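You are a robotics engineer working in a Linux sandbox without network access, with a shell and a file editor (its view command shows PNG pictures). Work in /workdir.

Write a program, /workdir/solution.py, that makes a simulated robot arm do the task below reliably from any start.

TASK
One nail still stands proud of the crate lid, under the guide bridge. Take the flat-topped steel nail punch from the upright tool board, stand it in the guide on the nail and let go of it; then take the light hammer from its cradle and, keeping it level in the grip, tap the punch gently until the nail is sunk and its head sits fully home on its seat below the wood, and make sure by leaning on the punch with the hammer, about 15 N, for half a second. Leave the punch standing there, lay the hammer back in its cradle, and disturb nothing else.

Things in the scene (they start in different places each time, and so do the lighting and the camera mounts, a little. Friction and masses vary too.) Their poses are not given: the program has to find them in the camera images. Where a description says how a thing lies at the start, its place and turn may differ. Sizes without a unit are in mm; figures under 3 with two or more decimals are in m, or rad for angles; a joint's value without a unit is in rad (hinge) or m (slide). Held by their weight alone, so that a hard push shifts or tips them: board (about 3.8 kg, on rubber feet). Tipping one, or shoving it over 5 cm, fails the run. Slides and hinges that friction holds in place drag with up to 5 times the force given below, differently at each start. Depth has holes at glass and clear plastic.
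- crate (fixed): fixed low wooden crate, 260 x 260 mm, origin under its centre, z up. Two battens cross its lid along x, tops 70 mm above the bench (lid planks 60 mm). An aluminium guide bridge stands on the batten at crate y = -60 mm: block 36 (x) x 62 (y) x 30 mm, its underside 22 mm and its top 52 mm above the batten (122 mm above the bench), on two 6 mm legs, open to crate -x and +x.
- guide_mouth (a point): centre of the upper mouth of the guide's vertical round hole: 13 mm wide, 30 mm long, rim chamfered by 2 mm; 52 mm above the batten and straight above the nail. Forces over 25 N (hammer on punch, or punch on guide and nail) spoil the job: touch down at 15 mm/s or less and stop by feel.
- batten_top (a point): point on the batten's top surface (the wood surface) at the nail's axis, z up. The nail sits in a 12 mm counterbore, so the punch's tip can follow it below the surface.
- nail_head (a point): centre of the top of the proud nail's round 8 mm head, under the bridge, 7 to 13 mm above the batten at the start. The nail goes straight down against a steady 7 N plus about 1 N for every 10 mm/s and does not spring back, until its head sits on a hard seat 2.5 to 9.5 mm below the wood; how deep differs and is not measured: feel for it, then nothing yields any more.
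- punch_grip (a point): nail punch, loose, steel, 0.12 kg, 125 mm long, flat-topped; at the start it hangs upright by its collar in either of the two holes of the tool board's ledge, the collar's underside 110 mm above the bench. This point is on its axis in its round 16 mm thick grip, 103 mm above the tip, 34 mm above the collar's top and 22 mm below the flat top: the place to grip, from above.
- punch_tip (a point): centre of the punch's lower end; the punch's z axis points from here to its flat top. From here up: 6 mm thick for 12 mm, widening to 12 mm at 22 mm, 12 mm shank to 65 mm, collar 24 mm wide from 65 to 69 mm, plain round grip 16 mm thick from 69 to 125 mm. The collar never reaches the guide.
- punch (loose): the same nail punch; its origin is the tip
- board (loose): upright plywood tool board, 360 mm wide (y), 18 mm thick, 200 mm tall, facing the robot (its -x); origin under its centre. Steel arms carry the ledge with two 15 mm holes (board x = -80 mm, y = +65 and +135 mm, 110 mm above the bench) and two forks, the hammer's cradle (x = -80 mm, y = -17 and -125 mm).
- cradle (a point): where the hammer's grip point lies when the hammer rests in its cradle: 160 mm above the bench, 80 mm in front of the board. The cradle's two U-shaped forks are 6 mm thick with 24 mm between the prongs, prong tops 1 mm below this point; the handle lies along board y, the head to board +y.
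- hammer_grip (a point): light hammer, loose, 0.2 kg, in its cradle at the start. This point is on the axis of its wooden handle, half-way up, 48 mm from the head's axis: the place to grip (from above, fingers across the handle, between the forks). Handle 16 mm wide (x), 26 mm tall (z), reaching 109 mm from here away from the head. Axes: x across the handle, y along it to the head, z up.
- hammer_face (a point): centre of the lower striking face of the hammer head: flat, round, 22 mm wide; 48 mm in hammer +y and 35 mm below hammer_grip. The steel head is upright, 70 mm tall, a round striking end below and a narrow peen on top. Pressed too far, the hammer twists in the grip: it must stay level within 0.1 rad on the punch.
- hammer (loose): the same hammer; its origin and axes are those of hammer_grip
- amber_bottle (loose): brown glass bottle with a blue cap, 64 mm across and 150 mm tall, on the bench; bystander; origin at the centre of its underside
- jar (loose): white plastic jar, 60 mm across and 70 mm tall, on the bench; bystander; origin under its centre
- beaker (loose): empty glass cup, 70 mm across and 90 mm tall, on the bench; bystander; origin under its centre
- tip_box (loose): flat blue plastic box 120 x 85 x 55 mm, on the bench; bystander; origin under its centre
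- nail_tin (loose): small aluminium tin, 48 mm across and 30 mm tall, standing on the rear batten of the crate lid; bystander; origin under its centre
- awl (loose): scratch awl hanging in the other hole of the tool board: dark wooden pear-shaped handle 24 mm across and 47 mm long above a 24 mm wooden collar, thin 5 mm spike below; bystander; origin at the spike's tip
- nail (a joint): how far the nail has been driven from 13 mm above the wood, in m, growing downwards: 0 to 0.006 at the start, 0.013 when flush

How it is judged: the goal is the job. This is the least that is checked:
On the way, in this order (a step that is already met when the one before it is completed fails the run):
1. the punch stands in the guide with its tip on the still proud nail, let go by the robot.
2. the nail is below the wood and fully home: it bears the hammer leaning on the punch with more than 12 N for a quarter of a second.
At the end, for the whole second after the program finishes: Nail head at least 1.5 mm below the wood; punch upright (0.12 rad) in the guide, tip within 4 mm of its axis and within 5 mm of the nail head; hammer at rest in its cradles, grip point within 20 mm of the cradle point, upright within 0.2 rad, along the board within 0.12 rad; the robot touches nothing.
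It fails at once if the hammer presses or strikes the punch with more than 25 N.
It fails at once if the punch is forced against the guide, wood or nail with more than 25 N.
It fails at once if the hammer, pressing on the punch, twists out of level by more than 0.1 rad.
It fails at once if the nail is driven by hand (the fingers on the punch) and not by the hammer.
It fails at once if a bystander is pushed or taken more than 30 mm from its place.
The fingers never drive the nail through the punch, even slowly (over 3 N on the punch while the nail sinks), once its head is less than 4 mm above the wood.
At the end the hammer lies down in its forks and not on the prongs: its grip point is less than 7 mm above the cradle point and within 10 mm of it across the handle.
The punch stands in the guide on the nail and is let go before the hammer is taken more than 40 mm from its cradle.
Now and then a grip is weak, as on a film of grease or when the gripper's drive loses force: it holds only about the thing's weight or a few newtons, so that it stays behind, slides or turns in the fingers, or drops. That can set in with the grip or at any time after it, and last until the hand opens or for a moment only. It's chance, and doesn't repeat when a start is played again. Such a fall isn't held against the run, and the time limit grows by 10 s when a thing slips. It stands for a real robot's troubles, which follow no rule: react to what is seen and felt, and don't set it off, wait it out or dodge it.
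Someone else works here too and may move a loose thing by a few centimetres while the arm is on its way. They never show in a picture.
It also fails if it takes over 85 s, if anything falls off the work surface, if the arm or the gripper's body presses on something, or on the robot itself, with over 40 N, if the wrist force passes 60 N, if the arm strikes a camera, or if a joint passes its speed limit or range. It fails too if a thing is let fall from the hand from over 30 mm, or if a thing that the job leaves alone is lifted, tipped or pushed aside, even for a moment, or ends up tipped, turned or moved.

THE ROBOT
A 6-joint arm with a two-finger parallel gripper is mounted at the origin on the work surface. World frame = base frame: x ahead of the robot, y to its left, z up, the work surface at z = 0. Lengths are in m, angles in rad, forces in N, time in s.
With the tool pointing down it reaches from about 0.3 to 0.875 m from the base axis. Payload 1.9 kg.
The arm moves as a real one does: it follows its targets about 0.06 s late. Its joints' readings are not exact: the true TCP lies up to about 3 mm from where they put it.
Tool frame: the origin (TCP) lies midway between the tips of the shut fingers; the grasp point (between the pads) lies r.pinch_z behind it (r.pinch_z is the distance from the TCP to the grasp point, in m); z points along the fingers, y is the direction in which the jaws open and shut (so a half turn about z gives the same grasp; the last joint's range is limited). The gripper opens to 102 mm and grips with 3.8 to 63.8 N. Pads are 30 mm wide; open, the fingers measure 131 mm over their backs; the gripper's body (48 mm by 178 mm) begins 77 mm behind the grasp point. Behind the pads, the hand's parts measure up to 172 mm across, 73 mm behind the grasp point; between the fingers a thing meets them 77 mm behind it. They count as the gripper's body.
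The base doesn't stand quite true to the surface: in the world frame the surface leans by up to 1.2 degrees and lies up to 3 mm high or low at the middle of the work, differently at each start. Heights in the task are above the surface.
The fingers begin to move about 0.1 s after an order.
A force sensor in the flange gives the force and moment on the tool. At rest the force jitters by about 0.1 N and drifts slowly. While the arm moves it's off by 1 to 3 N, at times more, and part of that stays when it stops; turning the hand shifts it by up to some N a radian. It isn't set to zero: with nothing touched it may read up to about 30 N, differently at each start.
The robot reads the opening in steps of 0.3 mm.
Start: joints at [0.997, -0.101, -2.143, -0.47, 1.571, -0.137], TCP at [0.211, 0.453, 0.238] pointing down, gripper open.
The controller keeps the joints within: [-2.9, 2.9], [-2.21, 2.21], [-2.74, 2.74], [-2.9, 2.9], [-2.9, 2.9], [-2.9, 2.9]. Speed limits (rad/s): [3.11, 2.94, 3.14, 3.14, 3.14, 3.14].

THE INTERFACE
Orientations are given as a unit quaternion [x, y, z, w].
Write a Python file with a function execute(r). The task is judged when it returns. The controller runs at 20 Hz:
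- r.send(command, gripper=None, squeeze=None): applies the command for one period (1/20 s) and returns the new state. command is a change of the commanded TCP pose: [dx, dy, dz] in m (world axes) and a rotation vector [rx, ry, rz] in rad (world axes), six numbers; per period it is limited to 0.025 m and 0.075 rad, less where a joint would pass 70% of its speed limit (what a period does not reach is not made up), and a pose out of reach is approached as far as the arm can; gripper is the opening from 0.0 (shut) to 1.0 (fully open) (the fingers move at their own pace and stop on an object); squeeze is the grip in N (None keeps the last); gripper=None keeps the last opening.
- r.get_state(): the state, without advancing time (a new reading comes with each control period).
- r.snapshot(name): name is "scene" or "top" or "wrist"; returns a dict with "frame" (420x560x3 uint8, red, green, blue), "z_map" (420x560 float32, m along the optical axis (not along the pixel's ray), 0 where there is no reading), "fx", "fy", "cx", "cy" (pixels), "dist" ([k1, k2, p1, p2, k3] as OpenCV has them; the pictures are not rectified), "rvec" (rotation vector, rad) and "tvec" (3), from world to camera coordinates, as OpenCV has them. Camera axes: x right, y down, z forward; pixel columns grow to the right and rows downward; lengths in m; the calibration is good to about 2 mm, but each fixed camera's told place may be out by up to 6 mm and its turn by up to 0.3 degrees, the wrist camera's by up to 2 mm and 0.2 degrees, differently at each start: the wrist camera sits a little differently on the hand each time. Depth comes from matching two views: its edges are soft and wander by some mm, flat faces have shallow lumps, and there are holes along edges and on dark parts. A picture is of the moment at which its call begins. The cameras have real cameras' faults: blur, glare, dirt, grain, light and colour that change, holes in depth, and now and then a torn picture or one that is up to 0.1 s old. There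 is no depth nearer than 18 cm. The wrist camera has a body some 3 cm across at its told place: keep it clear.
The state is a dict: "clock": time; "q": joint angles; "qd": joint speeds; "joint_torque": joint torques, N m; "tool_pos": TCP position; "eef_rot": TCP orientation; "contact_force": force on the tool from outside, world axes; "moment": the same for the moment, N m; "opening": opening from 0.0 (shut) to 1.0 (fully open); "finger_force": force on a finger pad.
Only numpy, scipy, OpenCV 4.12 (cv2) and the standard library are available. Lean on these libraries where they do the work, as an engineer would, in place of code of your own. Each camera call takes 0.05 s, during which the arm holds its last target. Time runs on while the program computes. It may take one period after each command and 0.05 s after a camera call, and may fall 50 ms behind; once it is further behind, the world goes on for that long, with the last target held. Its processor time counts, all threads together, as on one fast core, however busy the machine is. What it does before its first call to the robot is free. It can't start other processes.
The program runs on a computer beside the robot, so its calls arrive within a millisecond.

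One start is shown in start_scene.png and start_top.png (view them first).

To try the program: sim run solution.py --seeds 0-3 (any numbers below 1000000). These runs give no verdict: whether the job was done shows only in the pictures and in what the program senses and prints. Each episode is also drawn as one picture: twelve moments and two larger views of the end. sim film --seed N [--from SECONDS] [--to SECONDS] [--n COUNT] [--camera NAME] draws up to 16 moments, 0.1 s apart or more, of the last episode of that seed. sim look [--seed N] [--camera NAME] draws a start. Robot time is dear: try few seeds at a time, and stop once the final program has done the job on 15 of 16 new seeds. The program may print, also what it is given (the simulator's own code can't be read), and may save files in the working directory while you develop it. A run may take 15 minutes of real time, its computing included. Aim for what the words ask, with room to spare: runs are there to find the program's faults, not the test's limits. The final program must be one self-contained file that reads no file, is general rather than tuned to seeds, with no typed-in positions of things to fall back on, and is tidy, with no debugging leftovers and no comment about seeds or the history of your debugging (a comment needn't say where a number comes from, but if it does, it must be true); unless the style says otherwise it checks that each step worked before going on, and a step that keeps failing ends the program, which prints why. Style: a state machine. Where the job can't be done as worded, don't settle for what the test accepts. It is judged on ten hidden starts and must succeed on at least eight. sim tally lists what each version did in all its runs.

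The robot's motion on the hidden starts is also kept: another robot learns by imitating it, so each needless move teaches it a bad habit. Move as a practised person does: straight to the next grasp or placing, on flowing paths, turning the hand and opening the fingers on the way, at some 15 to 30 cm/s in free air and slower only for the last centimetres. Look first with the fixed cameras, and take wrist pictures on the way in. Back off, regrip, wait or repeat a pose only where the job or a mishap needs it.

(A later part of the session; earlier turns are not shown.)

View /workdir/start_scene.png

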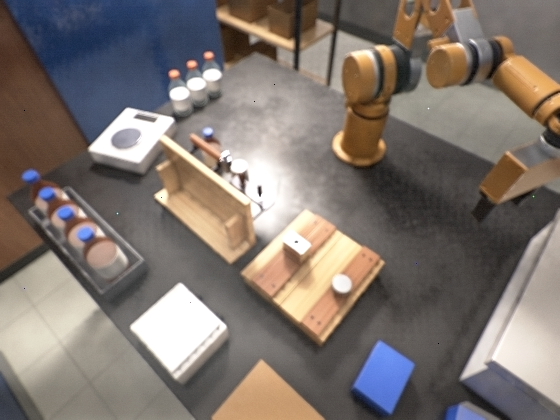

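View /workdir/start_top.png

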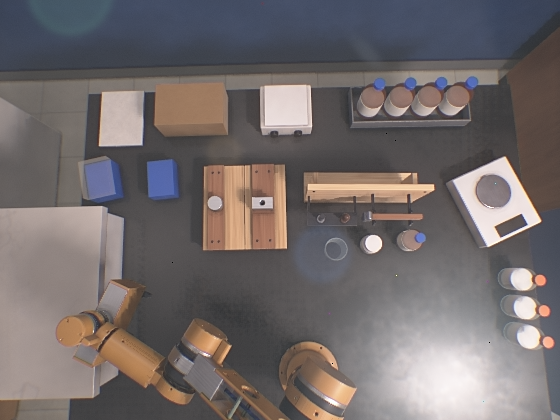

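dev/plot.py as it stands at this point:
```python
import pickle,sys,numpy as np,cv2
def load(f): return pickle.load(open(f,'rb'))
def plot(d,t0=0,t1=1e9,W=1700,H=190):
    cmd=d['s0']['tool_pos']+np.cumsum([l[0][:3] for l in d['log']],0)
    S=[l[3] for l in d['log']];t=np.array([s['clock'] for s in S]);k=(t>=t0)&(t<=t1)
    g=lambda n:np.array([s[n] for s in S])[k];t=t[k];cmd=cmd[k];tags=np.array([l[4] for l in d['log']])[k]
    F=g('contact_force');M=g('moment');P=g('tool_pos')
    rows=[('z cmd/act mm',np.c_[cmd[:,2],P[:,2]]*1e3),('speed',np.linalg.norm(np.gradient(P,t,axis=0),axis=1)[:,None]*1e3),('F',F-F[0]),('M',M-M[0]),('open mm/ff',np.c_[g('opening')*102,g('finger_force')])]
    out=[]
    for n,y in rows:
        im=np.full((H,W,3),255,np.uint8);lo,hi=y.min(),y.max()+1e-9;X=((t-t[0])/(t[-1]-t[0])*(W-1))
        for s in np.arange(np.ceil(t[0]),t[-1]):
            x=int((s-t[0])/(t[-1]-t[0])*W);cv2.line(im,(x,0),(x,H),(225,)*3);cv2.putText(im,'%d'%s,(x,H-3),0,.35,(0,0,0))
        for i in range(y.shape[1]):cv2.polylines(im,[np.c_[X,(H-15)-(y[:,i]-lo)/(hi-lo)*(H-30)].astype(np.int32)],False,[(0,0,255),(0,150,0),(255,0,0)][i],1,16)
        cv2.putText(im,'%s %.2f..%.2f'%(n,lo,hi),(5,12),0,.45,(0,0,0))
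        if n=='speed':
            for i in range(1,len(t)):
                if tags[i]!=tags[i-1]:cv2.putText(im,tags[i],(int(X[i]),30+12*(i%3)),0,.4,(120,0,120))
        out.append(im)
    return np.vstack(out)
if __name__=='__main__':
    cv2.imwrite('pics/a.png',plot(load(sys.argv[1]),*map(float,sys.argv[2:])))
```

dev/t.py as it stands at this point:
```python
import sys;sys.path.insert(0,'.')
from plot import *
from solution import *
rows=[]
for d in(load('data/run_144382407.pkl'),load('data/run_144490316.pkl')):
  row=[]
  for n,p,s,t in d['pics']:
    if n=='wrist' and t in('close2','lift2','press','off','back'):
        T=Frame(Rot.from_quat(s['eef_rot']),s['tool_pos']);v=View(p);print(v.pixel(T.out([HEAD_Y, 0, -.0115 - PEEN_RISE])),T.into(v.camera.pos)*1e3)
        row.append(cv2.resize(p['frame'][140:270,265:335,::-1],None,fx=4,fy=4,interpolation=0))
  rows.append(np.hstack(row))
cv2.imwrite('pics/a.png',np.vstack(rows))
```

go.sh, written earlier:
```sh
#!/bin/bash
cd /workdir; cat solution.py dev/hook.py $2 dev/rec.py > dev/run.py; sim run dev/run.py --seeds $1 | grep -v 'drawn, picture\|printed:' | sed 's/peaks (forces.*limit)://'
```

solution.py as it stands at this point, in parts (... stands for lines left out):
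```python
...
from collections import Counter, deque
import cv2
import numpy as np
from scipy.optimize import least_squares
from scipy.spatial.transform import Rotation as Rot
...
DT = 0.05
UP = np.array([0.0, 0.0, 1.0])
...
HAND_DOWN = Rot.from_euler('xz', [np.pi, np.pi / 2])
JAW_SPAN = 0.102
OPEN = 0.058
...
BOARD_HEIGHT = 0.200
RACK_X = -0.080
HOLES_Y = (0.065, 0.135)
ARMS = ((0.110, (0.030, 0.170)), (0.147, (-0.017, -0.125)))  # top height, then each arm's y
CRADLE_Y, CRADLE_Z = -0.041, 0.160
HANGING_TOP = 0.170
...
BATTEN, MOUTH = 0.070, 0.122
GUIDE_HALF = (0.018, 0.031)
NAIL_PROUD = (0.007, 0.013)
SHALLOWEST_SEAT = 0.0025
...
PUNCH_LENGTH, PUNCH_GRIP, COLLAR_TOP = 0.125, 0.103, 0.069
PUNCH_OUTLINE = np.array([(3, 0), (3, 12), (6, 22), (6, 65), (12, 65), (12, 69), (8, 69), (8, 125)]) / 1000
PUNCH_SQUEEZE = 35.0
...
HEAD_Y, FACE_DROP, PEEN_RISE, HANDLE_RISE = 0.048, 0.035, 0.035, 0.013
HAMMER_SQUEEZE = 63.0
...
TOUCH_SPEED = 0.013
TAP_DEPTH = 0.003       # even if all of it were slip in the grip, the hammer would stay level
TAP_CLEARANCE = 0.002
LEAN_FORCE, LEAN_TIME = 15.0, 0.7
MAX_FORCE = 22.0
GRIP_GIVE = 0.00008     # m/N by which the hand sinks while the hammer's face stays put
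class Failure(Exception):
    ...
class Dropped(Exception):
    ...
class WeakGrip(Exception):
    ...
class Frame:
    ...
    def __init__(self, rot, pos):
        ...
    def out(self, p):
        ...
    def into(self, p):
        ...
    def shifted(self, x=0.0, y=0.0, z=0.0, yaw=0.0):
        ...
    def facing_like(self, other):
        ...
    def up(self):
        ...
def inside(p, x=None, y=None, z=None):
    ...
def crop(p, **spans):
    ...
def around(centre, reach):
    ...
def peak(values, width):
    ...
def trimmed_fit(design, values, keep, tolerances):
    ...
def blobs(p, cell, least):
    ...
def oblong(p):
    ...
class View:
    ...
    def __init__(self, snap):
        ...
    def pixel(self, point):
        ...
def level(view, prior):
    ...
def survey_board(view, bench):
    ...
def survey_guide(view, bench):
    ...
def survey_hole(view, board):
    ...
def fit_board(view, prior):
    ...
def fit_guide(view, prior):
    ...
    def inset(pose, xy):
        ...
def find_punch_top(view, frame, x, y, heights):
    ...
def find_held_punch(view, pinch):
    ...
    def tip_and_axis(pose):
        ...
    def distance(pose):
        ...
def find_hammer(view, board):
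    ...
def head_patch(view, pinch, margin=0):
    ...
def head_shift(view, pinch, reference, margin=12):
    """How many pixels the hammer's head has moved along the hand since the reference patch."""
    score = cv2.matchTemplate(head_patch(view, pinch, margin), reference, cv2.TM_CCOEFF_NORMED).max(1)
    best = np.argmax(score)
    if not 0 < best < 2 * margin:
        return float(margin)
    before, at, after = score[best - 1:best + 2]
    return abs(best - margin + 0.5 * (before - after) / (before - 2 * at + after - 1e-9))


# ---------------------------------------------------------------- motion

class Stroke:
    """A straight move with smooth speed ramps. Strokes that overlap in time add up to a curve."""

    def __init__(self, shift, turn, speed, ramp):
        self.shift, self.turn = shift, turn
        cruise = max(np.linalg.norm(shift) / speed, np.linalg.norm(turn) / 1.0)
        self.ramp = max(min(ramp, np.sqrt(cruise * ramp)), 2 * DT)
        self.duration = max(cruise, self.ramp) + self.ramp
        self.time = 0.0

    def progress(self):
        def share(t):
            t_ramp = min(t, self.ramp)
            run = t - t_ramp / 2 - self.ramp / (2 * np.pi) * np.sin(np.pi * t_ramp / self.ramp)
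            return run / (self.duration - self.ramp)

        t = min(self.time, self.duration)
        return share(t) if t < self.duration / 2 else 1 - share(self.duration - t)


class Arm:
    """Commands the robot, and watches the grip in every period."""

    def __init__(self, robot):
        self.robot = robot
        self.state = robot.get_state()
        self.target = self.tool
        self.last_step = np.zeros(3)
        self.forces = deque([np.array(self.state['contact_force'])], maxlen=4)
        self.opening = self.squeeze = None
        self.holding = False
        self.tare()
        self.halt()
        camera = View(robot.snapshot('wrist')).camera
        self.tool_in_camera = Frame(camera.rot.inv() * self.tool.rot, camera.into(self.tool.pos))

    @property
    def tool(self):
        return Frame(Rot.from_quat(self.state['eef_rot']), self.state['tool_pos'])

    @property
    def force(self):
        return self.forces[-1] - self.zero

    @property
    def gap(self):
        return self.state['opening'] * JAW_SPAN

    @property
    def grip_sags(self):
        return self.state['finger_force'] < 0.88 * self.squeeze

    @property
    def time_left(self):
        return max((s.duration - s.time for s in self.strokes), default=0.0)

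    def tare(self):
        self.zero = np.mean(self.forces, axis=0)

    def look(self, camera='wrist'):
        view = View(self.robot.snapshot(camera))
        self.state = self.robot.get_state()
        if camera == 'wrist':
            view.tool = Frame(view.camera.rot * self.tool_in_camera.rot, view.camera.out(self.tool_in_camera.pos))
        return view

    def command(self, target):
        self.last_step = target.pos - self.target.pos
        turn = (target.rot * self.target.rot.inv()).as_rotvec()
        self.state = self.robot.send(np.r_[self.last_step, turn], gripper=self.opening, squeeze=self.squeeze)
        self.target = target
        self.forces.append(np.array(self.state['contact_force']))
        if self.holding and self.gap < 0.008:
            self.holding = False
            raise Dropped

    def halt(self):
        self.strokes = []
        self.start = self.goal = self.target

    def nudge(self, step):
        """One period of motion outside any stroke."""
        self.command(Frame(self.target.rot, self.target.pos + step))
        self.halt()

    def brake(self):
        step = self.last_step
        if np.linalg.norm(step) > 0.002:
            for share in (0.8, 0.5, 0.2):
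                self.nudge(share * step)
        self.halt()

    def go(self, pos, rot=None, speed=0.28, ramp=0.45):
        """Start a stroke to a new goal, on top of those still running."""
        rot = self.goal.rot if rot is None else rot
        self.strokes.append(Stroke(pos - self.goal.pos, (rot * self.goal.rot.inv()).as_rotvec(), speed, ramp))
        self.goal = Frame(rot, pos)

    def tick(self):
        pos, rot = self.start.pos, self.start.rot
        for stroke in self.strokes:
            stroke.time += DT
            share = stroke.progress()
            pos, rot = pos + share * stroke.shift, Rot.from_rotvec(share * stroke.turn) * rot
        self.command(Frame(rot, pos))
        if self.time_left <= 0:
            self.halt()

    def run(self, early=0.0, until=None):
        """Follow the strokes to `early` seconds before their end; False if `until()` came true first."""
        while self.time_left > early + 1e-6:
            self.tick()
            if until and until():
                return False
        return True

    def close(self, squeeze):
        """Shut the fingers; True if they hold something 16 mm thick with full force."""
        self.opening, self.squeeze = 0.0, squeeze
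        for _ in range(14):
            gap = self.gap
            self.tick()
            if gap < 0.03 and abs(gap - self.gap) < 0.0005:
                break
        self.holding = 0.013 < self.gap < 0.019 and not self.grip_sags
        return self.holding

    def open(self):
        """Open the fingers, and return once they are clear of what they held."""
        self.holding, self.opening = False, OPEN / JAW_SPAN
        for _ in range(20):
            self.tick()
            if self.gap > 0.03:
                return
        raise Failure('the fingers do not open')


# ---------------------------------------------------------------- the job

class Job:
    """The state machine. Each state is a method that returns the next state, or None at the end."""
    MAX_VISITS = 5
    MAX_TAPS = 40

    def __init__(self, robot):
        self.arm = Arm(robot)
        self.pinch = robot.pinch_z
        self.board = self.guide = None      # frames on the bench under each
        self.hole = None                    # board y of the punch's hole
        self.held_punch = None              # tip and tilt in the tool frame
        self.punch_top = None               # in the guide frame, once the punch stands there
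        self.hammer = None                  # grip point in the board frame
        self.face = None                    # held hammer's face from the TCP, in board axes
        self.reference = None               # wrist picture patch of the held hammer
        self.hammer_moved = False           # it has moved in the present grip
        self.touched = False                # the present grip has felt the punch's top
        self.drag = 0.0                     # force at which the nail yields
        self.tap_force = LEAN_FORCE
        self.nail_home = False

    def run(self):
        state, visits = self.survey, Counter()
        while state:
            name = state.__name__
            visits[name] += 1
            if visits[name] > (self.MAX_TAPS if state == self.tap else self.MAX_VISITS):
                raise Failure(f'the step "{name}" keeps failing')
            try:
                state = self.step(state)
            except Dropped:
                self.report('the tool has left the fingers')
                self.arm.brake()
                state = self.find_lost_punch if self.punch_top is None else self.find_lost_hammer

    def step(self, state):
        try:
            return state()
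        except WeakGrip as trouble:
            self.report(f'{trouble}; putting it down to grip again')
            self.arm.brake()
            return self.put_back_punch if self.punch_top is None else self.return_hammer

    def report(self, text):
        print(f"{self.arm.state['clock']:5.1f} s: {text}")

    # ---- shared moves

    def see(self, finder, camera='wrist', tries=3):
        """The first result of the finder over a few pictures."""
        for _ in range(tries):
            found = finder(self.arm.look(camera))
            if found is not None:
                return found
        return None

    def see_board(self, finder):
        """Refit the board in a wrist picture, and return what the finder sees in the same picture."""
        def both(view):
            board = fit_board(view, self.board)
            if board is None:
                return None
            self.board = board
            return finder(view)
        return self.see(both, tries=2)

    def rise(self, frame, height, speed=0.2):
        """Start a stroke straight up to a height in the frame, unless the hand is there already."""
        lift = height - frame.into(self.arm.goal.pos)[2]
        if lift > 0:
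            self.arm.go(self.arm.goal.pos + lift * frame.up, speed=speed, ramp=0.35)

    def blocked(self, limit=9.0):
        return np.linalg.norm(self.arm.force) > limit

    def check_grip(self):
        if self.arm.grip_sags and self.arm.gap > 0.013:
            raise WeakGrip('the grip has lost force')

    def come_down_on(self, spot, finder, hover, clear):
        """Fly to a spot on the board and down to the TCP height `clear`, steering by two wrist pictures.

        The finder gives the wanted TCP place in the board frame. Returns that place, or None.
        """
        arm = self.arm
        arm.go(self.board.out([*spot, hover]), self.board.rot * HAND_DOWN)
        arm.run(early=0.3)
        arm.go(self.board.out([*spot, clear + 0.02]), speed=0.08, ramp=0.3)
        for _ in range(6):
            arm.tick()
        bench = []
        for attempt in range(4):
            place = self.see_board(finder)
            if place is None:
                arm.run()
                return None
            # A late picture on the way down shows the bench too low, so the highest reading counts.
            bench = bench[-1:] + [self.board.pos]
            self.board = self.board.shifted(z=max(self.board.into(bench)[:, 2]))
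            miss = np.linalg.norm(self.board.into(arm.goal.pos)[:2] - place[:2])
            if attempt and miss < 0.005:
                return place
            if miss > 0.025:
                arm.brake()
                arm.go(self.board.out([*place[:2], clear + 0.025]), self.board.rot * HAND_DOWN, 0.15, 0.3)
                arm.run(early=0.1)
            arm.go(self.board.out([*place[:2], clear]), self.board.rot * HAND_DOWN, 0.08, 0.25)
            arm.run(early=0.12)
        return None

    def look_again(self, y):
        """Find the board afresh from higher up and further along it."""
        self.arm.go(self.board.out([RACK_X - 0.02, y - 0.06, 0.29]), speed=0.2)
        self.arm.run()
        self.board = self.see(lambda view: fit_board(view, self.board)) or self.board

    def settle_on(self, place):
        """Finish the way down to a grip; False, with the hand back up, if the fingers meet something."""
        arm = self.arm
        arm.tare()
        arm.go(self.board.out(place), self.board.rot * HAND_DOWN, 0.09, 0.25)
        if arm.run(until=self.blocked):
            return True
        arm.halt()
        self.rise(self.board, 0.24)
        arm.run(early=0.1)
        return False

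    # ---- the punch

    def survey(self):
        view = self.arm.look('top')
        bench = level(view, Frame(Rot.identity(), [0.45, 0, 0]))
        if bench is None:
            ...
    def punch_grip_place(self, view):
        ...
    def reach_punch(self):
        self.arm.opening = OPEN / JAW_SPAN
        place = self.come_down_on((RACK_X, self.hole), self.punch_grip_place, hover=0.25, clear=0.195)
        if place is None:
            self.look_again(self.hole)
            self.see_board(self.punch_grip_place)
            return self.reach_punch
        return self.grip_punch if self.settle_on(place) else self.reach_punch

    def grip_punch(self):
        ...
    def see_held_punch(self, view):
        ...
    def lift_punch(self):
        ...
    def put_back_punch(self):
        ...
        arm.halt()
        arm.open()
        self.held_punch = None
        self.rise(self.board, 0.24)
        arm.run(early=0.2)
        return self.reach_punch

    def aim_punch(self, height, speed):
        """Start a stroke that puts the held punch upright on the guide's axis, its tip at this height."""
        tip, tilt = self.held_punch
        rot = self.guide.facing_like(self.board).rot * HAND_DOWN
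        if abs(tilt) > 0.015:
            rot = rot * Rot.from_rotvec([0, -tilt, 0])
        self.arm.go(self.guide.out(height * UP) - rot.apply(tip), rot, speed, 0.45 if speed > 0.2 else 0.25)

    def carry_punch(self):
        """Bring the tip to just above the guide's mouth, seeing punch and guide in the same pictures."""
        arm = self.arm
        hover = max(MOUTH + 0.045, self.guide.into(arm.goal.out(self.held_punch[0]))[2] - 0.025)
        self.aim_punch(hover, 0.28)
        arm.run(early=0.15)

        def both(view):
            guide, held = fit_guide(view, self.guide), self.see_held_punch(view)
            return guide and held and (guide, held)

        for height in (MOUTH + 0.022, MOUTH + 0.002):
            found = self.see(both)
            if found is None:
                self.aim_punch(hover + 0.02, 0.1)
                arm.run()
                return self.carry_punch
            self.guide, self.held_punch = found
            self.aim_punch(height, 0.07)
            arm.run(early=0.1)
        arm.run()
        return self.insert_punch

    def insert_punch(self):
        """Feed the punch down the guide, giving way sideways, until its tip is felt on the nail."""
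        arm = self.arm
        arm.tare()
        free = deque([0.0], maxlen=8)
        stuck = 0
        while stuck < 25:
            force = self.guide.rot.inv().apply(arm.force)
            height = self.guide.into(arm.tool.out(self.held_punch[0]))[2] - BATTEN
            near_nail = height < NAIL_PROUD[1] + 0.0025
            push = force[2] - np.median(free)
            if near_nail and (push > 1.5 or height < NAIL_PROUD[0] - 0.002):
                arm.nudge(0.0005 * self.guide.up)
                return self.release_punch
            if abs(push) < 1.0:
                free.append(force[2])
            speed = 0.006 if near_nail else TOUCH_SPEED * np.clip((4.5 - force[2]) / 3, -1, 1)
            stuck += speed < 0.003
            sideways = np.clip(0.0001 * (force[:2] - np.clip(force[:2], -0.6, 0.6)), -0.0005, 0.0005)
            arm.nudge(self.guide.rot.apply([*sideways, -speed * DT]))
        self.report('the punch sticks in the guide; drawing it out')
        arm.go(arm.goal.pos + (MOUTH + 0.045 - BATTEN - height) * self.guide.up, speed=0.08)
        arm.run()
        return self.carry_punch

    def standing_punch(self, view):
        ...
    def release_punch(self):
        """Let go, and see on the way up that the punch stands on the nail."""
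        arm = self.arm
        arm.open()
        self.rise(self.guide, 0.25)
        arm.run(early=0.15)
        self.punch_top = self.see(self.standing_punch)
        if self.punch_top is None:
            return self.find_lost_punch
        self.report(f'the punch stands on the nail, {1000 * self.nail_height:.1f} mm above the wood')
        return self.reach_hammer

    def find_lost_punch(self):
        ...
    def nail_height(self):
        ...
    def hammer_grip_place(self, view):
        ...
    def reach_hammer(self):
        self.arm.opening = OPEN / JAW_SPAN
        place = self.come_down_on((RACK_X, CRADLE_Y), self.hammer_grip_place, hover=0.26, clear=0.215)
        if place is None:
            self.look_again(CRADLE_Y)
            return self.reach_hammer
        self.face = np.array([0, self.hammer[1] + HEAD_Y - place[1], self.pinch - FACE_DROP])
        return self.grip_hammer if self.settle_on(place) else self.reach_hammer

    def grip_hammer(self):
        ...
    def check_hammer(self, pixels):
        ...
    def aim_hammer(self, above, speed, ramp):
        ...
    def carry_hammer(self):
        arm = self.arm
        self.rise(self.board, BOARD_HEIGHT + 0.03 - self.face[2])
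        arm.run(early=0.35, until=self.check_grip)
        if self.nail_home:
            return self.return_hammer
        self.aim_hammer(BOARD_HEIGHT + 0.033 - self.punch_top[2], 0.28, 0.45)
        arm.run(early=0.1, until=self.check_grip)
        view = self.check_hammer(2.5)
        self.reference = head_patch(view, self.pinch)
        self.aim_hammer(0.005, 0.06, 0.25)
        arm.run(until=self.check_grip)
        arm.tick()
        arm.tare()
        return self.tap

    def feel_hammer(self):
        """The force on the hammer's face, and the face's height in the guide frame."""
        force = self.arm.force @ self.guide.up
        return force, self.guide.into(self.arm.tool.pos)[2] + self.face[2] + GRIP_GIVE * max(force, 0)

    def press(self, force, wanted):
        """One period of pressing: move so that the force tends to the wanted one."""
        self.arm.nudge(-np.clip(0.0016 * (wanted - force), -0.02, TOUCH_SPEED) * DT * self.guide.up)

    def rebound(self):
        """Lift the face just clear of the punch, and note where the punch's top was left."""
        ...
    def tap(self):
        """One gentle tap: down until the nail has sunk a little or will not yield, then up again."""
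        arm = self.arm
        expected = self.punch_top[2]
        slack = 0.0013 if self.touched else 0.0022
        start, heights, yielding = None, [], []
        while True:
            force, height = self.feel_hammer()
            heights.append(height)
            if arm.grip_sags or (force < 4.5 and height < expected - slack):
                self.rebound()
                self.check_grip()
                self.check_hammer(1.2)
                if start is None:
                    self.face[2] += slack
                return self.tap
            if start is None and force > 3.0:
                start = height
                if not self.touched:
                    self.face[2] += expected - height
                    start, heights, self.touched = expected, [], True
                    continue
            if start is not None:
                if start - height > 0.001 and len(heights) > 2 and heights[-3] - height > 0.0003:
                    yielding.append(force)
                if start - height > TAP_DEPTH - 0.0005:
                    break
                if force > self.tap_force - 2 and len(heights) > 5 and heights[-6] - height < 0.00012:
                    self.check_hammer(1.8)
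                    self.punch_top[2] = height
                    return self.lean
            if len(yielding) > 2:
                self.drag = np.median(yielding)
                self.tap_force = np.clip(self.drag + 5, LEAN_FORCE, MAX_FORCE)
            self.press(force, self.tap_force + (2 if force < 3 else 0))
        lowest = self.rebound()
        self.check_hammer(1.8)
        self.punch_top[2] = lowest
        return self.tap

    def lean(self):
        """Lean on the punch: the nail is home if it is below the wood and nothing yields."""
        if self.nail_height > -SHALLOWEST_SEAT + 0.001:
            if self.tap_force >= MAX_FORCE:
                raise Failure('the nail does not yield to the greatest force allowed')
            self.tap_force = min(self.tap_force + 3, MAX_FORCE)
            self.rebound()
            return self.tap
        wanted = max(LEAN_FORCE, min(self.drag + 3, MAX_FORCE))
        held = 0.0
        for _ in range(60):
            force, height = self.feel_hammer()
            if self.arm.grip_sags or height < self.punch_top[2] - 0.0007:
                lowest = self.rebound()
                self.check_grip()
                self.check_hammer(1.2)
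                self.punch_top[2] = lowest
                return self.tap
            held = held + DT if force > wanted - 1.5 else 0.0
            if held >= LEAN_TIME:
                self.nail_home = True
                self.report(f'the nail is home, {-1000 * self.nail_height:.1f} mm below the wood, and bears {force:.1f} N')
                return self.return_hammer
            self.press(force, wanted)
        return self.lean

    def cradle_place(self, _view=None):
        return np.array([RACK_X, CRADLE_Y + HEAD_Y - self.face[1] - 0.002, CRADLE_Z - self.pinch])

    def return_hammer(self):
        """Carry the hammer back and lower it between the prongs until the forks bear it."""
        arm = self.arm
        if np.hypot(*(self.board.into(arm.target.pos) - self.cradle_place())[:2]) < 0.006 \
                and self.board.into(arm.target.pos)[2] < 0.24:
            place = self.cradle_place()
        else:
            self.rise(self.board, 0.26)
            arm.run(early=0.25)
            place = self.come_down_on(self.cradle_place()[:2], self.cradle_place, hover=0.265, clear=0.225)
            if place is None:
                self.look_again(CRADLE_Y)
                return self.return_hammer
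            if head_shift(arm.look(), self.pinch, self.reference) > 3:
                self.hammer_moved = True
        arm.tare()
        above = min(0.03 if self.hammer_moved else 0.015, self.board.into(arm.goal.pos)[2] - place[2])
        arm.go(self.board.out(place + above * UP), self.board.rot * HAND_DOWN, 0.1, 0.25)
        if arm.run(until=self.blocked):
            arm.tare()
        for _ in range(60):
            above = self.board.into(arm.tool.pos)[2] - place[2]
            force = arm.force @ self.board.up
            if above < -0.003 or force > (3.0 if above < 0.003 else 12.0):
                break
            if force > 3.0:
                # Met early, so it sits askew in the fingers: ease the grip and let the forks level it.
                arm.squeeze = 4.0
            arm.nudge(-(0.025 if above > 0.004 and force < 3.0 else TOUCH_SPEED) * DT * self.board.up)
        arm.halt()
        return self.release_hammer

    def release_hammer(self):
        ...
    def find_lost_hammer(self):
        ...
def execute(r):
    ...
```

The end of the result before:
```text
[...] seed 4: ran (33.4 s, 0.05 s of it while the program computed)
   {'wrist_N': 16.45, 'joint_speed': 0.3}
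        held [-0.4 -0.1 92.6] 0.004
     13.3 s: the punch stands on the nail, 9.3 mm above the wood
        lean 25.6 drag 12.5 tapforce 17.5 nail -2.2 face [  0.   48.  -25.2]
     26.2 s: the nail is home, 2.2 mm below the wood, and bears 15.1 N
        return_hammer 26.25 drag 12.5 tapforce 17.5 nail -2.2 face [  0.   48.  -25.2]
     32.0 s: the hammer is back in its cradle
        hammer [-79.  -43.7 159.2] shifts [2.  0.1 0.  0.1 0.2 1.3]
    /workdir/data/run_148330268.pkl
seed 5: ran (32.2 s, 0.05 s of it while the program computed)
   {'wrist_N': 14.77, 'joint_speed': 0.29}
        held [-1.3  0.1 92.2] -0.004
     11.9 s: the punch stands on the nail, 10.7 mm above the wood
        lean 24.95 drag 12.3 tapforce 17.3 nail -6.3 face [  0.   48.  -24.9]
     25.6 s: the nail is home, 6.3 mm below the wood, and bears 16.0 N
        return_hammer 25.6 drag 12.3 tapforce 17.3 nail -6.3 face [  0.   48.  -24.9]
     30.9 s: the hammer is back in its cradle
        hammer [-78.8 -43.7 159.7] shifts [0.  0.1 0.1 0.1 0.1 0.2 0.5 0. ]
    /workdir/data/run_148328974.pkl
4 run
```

```bash
cd /workdir; cat > dev/t.py <<'E'
from plot import *
a=load('data/run_148338115.pkl');b=load('data/run_148330268.pkl')
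cv2.imwrite('pics/a.png',np.vstack([plot(a,H=160)[:640],plot(a,19,28,H=200)[:800]]))
cv2.imwrite('pics/b.png',np.vstack([plot(b,0,14,H=160)[:640],plot(b,19.5,27,H=200)[:800]]))
E
python3 dev/t.py; ls -t pics | head -5
```

View /workdir/pics/a.png

View /workdir/pics/b.png

```text
b.png
a.png
film_15_5.png
film_15_4.png
film_15_3.png
```

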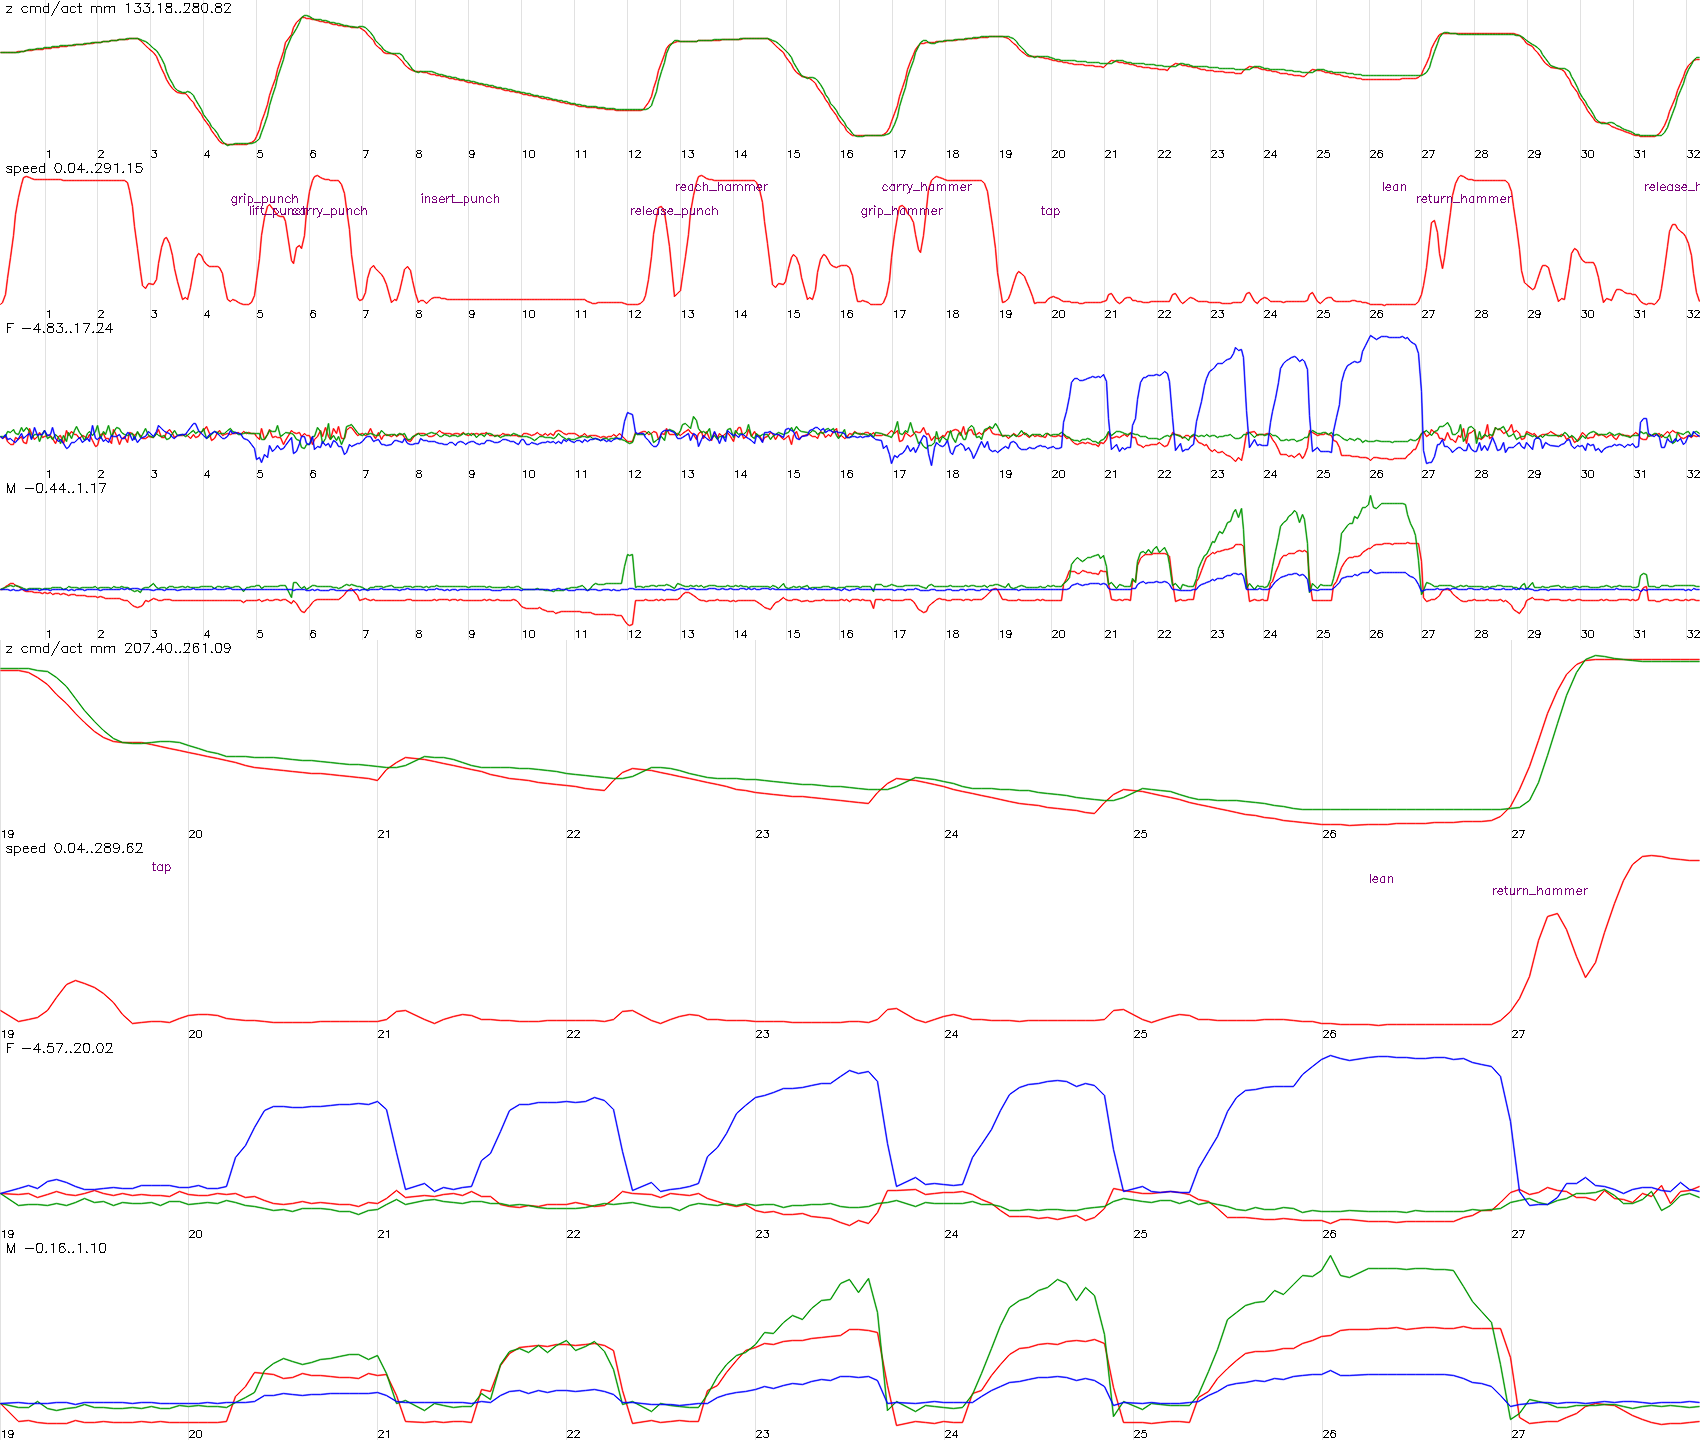

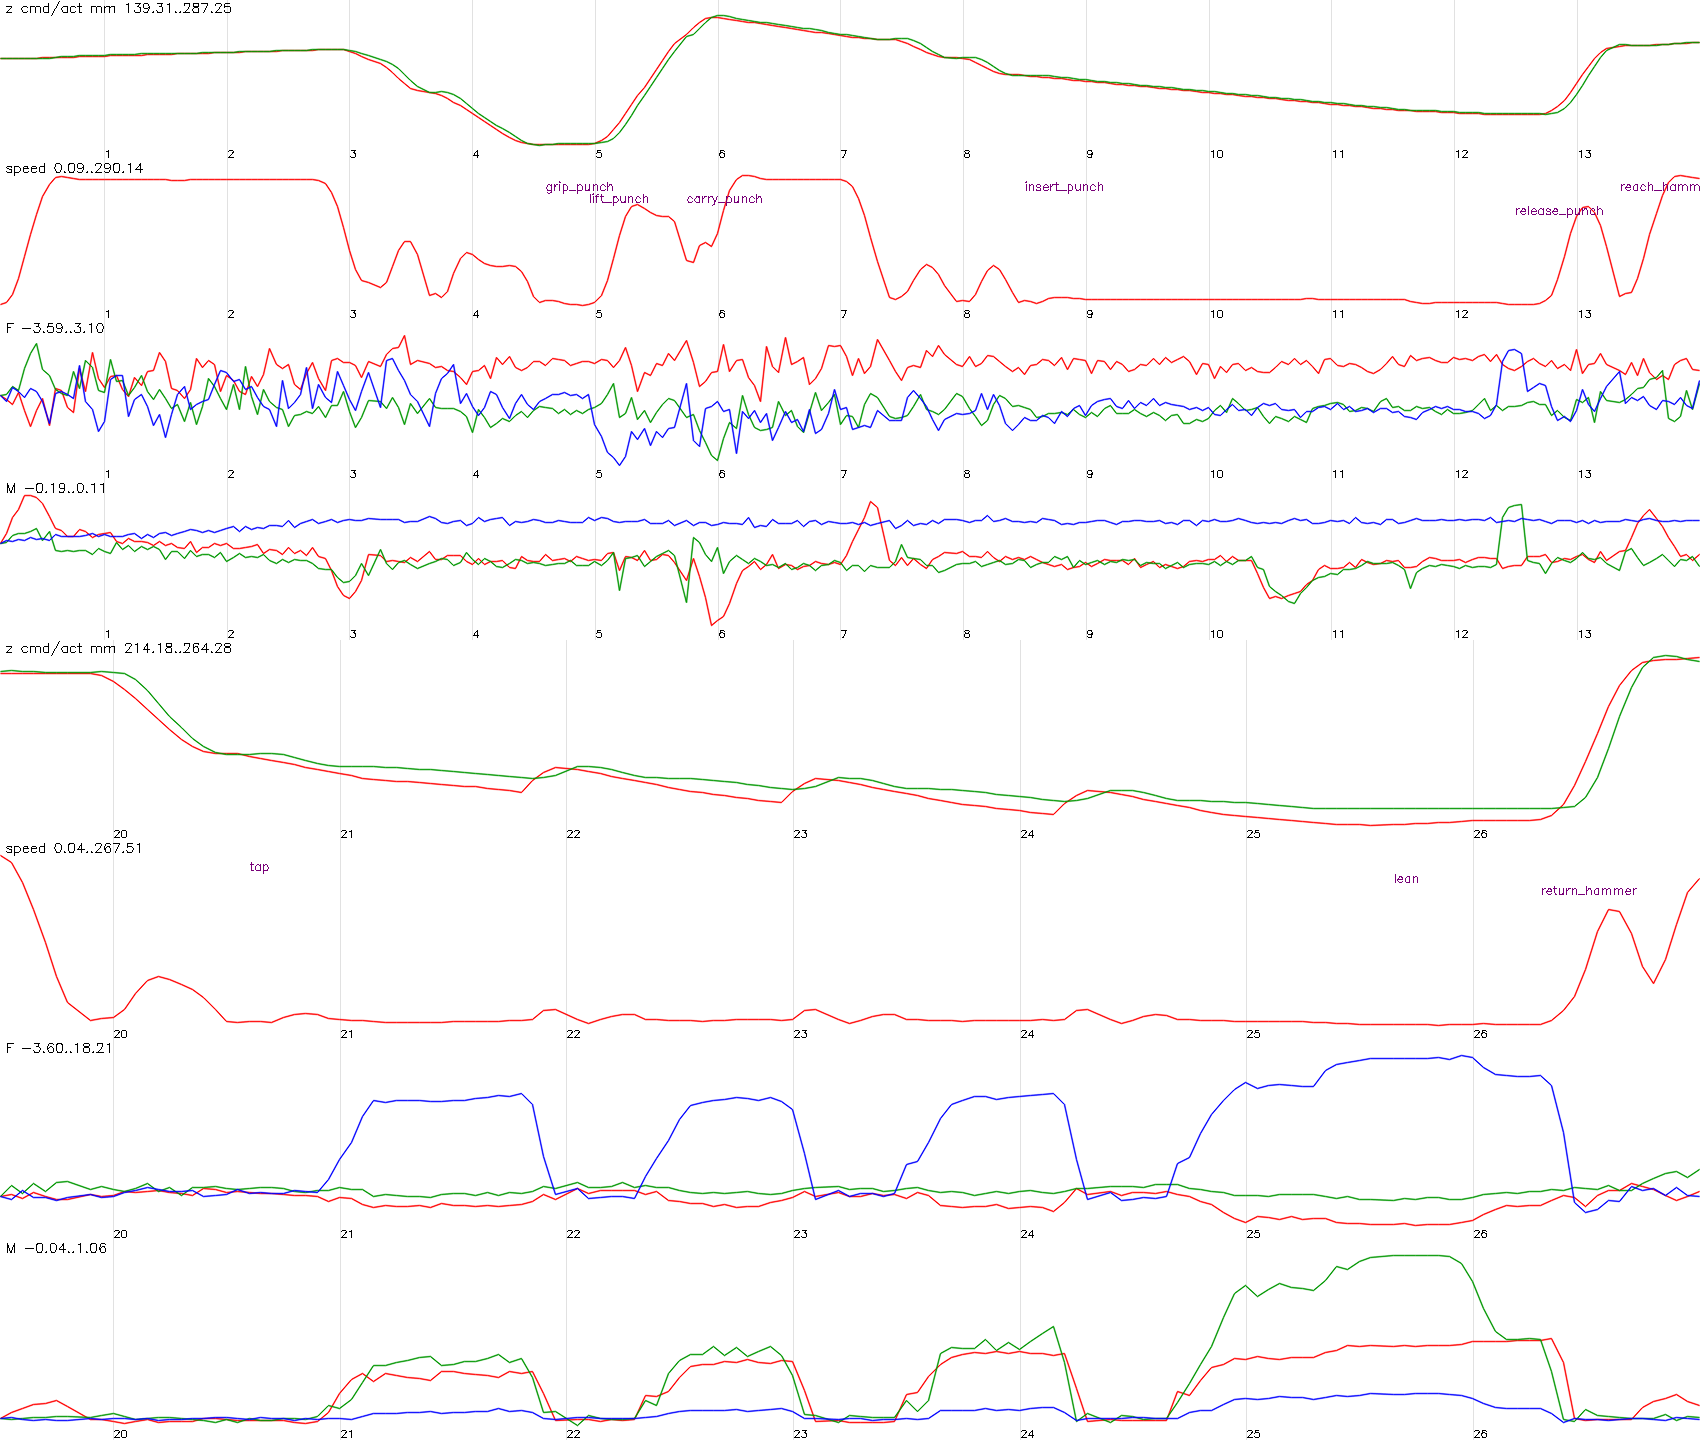

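```bash
cd /workdir; python3 - <<'E'
s=open('solution.py').read()
def rep(a,b):
    global s
    assert s.count(a)==1,(s.count(a),a)
    s=s.replace(a,b)
def between(a,b,new):
    global s
    i=s.index(a);j=s.index(b,i);s=s[:i]+new+s[j:]
between('    def come_down_on','    def look_again','''    def height(self, frame):
        return frame.into(self.arm.target.pos)[2]

    def come_down_on(self, spot, finder, clear):
        """Fly to a TCP place on the board and curve down towards it, steering by two wrist pictures.

        The finder gives the place afresh from a picture. Both pictures are taken above the TCP
        height `clear`. Returns the place, with the hand still on its way down, or None.
        """
        arm = self.arm
        arm.go(self.board.out([*spot[:2], clear + 0.055]), self.board.rot * HAND_DOWN)
        arm.run(early=0.35)
        arm.go(self.board.out(spot), speed=0.1, ramp=0.35)
        for _ in range(7):
            arm.tick()
        for attempt in range(3):
            place = self.see_board(finder)
            if place is None:
                break
            miss = np.linalg.norm(self.board.into(arm.goal.pos)[:2] - place[:2])
            if miss > (0.005 if attempt else 0.025):
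                arm.brake()
                arm.go(self.board.out([*place[:2], max(self.height(self.board), clear + 0.015)]), speed=0.15, ramp=0.3)
                arm.run(early=0.1)
                arm.go(self.board.out(place), self.board.rot * HAND_DOWN, 0.1, 0.3)
                continue
            arm.go(self.board.out(place), self.board.rot * HAND_DOWN, 0.1, 0.6 * DT / miss ** 0.5 if False else 0.3)
            if attempt:
                return place
            arm.run(until=lambda: self.height(self.board) < clear + 0.005)
        arm.brake()
        return None

''')
s=s.replace("0.1, 0.6 * DT / miss ** 0.5 if False else 0.3)","0.1, 0.3)")
between('    def settle_on','    # ---- the punch','''    def settle(self):
        """Finish the way down to a grip; False, with the hand back up, if the fingers meet something."""
        arm = self.arm
        arm.tare()
        if arm.run(until=self.blocked):
            return True
        arm.halt()
        self.rise(self.board, 0.24)
        arm.run(early=0.1)
        return False

''')
rep("self.ramp = max(min(ramp, np.sqrt(cruise * ramp)), 2 * DT)","self.ramp = max(min(ramp, np.sqrt(cruise * ramp)), 3 * DT)")
rep('''        place = self.come_down_on((RACK_X, self.hole), self.punch_grip_place, hover=0.25, clear=0.195)
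        if place is None:''','''        spot = (RACK_X, self.hole, HANGING_TOP - PUNCH_LENGTH + PUNCH_GRIP - self.pinch)
        if self.come_down_on(spot, self.punch_grip_place, clear=0.2) is None:''')
rep("self.grip_punch if self.settle_on(place)","self.grip_punch if self.settle()")
rep("self.grip_hammer if self.settle_on(place)","self.grip_hammer if self.settle()")
rep("self.come_down_on((RACK_X, CRADLE_Y), self.hammer_grip_place, hover=0.26, clear=0.215)","self.come_down_on((RACK_X, CRADLE_Y, CRADLE_Z - self.pinch), self.hammer_grip_place, clear=0.215)")
between("        hover = max(MOUTH","    def insert_punch",'''        hover = max(MOUTH + 0.055, self.guide.into(arm.goal.out(self.held_punch[0]))[2] - 0.015)
        self.aim_punch(hover, 0.28, 0.45)
        arm.run(early=0.35)
        self.aim_punch(MOUTH + 0.003, 0.07, 0.3)
        for _ in range(6):
            arm.tick()

        def both(view):
            guide, held = fit_guide(view, self.guide), self.see_held_punch(view)
            return guide and held and (guide, held)

        for next_look in (MOUTH + 0.025, 0.0):
            found = self.see(both)
            if found is None:
                arm.brake()
                self.aim_punch(hover + 0.02, 0.1, 0.3)
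                arm.run()
                return self.carry_punch
            self.guide, self.held_punch = found
            self.aim_punch(MOUTH + 0.003, 0.07, 0.3)
            arm.run(until=lambda: self.guide.into(arm.target.out(self.held_punch[0]))[2] < next_look)
        return self.insert_punch

''')
rep("def aim_punch(self, height, speed):","def aim_punch(self, height, speed, ramp):")
rep("rot, speed, 0.45 if speed > 0.2 else 0.25)","rot, speed, ramp)")
rep('''        self.rise(self.guide, 0.25)
        arm.run(early=0.15)''','''        self.rise(self.guide, 0.265)
        arm.run(early=0.25)''')
rep('''        arm.run(early=0.1, until=self.check_grip)
        view = self.check_hammer(2.5)
        self.reference = head_patch(view, self.pinch)
        self.aim_hammer(0.005, 0.06, 0.25)
        arm.run(until=self.check_grip)
''','''        arm.run(early=0.3, until=self.check_grip)
        self.aim_hammer(0.004, 0.06, 0.3)
        for _ in range(5):
            arm.tick()
        self.reference = head_patch(self.check_hammer(3.0), self.pinch)
        arm.run(until=self.check_grip)
''')
between("    def press(","    def tap(",'''    def give_way(self):
        """A sideways step in the guide frame that relieves the side force on the tool."""
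        side = self.guide.rot.inv().apply(self.arm.force)[:2]
        return np.clip(0.00015 * (side - np.clip(side, -0.5, 0.5)), -0.0004, 0.0004)

    def press(self, force, wanted):
        """One period of pressing towards the wanted force. Side force would bind the punch in the guide."""
        speed = np.clip(0.0019 * (wanted - force), -0.02, TOUCH_SPEED)
        sideways = self.give_way() if force > 3.0 else (0, 0)
        self.arm.nudge(self.guide.rot.apply([*sideways, -speed * DT]))

    def rebound(self):
        """Lift the face just clear of the punch, and return the height at which the punch's top was left."""
        arm = self.arm
        lowest = self.feel_hammer()[1]
        face = self.guide.facing_like(self.board).rot.apply(self.face)
        step = self.guide.out([*self.punch_top[:2], lowest + TAP_CLEARANCE]) - face - arm.target.pos
        for share in (0.45, 0.35, 0.2):
            arm.nudge(share * step)
            lowest = min(lowest, self.feel_hammer()[1])
        return lowest

''')
rep('''            sideways = np.clip(0.0001 * (force[:2] - np.clip(force[:2], -0.6, 0.6)), -0.0005, 0.0005)
            arm.nudge(self.guide.rot.apply([*sideways, -speed * DT]))''','''            arm.nudge(self.guide.rot.apply([*self.give_way(), -speed * DT]))''')
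rep("np.clip(self.drag + 5, LEAN_FORCE","np.clip(self.drag + 4, LEAN_FORCE")
rep("min(self.drag + 3, MAX_FORCE)","min(self.drag + 2.5, MAX_FORCE)")
between("    def cradle_place","        for _ in range(60):\n            above",'''    def return_hammer(self):
        """Carry the hammer back to just above the forks."""
        arm = self.arm
        place = np.array([RACK_X, CRADLE_Y + HEAD_Y - self.face[1], CRADLE_Z - self.pinch])
        above = place + (0.03 if self.hammer_moved else 0.015) * UP
        at = self.board.into(arm.target.pos)
        if np.hypot(*(at - place)[:2]) < 0.008 and at[2] < 0.24:
            arm.go(self.board.out([*at[:2], min(at[2], above[2])]), speed=0.1, ramp=0.3)
        else:
            self.rise(self.board, 0.265)
            arm.run(early=0.3)
            if self.come_down_on(above, lambda view: above, clear=0.222) is None:
                self.look_again(CRADLE_Y)
                return self.return_hammer
        arm.tare()
        if arm.run(until=lambda: self.blocked(6.0)):
            arm.tare()
        arm.halt()
        return self.lower_hammer

    def lower_hammer(self):
        """Lower the handle between the prongs until the forks bear it."""
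        arm = self.arm
''')
rep("above = self.board.into(arm.tool.pos)[2] - place[2]","above = self.board.into(arm.tool.pos)[2] + self.pinch - CRADLE_Z")
open('solution.py','w').write(s)
E
cat >> dev/hook.py <<'E'
_cmd=Arm.command
SAG=[False]
def _command(self,t):
    try:_cmd(self,t)
    finally:
        g=self.holding and self.grip_sags and self.squeeze>10
        if g!=SAG[0]:print('    SAG',g,TAG[0],round(self.state['clock'],2),round(self.state['finger_force'],1),round(self.gap*1e3,1))
        SAG[0]=g
Arm.command=_command
E
dev/go.sh 6-11
```

```text
seed 6: ran (49.97 s, 0.12 s of it while the program computed)
   {'wrist_N': 15.09, 'joint_speed': 0.28}
        held [-1.3  0.  92.5] -0.001
     12.7 s: the punch stands on the nail, 7.4 mm above the wood
     18.3 s: the hammer has moved in the fingers; putting it down to grip again
        return_hammer 18.45 drag 0.0 tapforce 15.0 nail 7.4 face [  0.   48.  -23.5]
     27.9 s: the hammer has moved in the fingers; putting it down to grip again
        return_hammer 28.05 drag 0.0 tapforce 15.0 nail 7.4 face [  0.   48.  -23.5]
        lean 42.8 drag 11.3 tapforce 15.3 nail -4.6 face [  0.   48.  -25.1]
     43.5 s: the nail is home, 4.6 mm below the wood, and bears 14.8 N
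        return_hammer 43.55 drag 11.3 tapforce 15.3 nail -4.6 face [  0.   48.  -25.1]
     48.5 s: the hammer is back in its cradle
        hammer [-78.6 -40.7 159.6] shifts [3.2 3.4 3.2 3.1 2.7 0.  0.  0.  0.7]
    /workdir/data/run_149309833.pkl
seed 7: ran (32.5 s, 0.05 s of it while the program computed)
   {'wrist_N': 15.07, 'joint_speed': 0.27}
        held [-0.3 -0.4 92.2] 0.01
     13.1 s: the punch stands on the nail, 7.0 mm above the wood
        lean 25.3 drag 12.1 tapforce 16.1 nail -7.9 face [  0.   48.  -24.9]
     25.9 s: the nail is home, 7.9 mm below the wood, and bears 15.0 N
        return_hammer 25.95 drag 12.1 tapforce 16.1 nail -7.9 face [  0.   48.  -24.9]
     31.1 s: the hammer is back in its cradle
        hammer [-79.7 -41.7 159.2] shifts [0.4 0.  0.1 0.  0.  0.5]
    /workdir/data/run_149179457.pkl
seed 8: ran (34.0 s)
   {'wrist_N': 15.48, 'joint_speed': 0.26}
        held [-1.1 -0.5 92.2] -0.003
     12.7 s: the punch stands on the nail, 11.8 mm above the wood
        lean 26.65 drag 11.4 tapforce 15.4 nail -6.3 face [  0.  48. -25.]
     27.3 s: the nail is home, 6.3 mm below the wood, and bears 14.8 N
        return_hammer 27.3 drag 11.4 tapforce 15.4 nail -6.3 face [  0.  48. -25.]
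     32.7 s: the hammer is back in its cradle
        hammer [-79.2 -41.4 159.5] shifts [0.8 0.2 0.1 0.1 0.1 0.1 1. ]
    /workdir/data/run_149192289.pkl
seed 9: ran (28.32 s, 0.07 s of it while the program computed)
   {'wrist_N': 19.22, 'joint_speed': 0.28}
        held [-1.4  0.2 92.1] 0.0
     12.4 s: the punch stands on the nail, 12.4 mm above the wood
        lean 25.2 drag 12.7 tapforce 16.7 nail -1.2 face [  0.   48.  -24.9]
        lean 26.05 drag 12.7 tapforce 19.7 nail -0.9 face [  0.   48.  -24.9]
        lean 26.95 drag 12.7 tapforce 22.0 nail -0.9 face [  0.   48.  -24.9]
    Stopped: the nail does not yield to the greatest force allowed.
    /workdir/data/run_149163055.pkl
seed 10: ran (33.2 s, 0.05 s of it while the program computed)
   {'wrist_N': 15.86, 'joint_speed': 0.29}
        held [-0.6 -1.4 92.3] 0.007
     12.7 s: the punch stands on the nail, 11.3 mm above the wood
        lean 25.65 drag 11.9 tapforce 15.9 nail -4.7 face [  0.   48.  -25.1]
     26.6 s: the nail is home, 4.7 mm below the wood, and bears 15.3 N
        return_hammer 26.6 drag 11.9 tapforce 15.9 nail -4.7 face [  0.   48.  -25.1]
     31.9 s: the hammer is back in its cradle
        hammer [-80.6 -40.6 159.1] shifts [0.3 0.  0.  0.  0.  0.  0.8]
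    /workdir/data/run_149437547.pkl
seed 11: ran (34.5 s, 0.05 s of it while the program computed)
   {'wrist_N': 15.78, 'joint_speed': 0.27}
        held [-1.   0.  91.9] -0.003
     13.0 s: the punch stands on the nail, 10.0 mm above the wood
        lean 27.15 drag 12.0 tapforce 16.0 nail -8.8 face [  0.   48.  -24.7]
     27.8 s: the nail is home, 8.8 mm below the wood, and bears 15.0 N
        return_hammer 27.8 drag 12.0 tapforce 16.0 nail -8.8 face [  0.   48.  -24.7]
     33.1 s: the hammer is back in its cradle
        hammer [-78.3 -41.6 159.8] shifts [0.3 0.1 0.1 0.  0.1 0.1 0.5]
    /workdir/data/run_149466059.pkl
6 run
```

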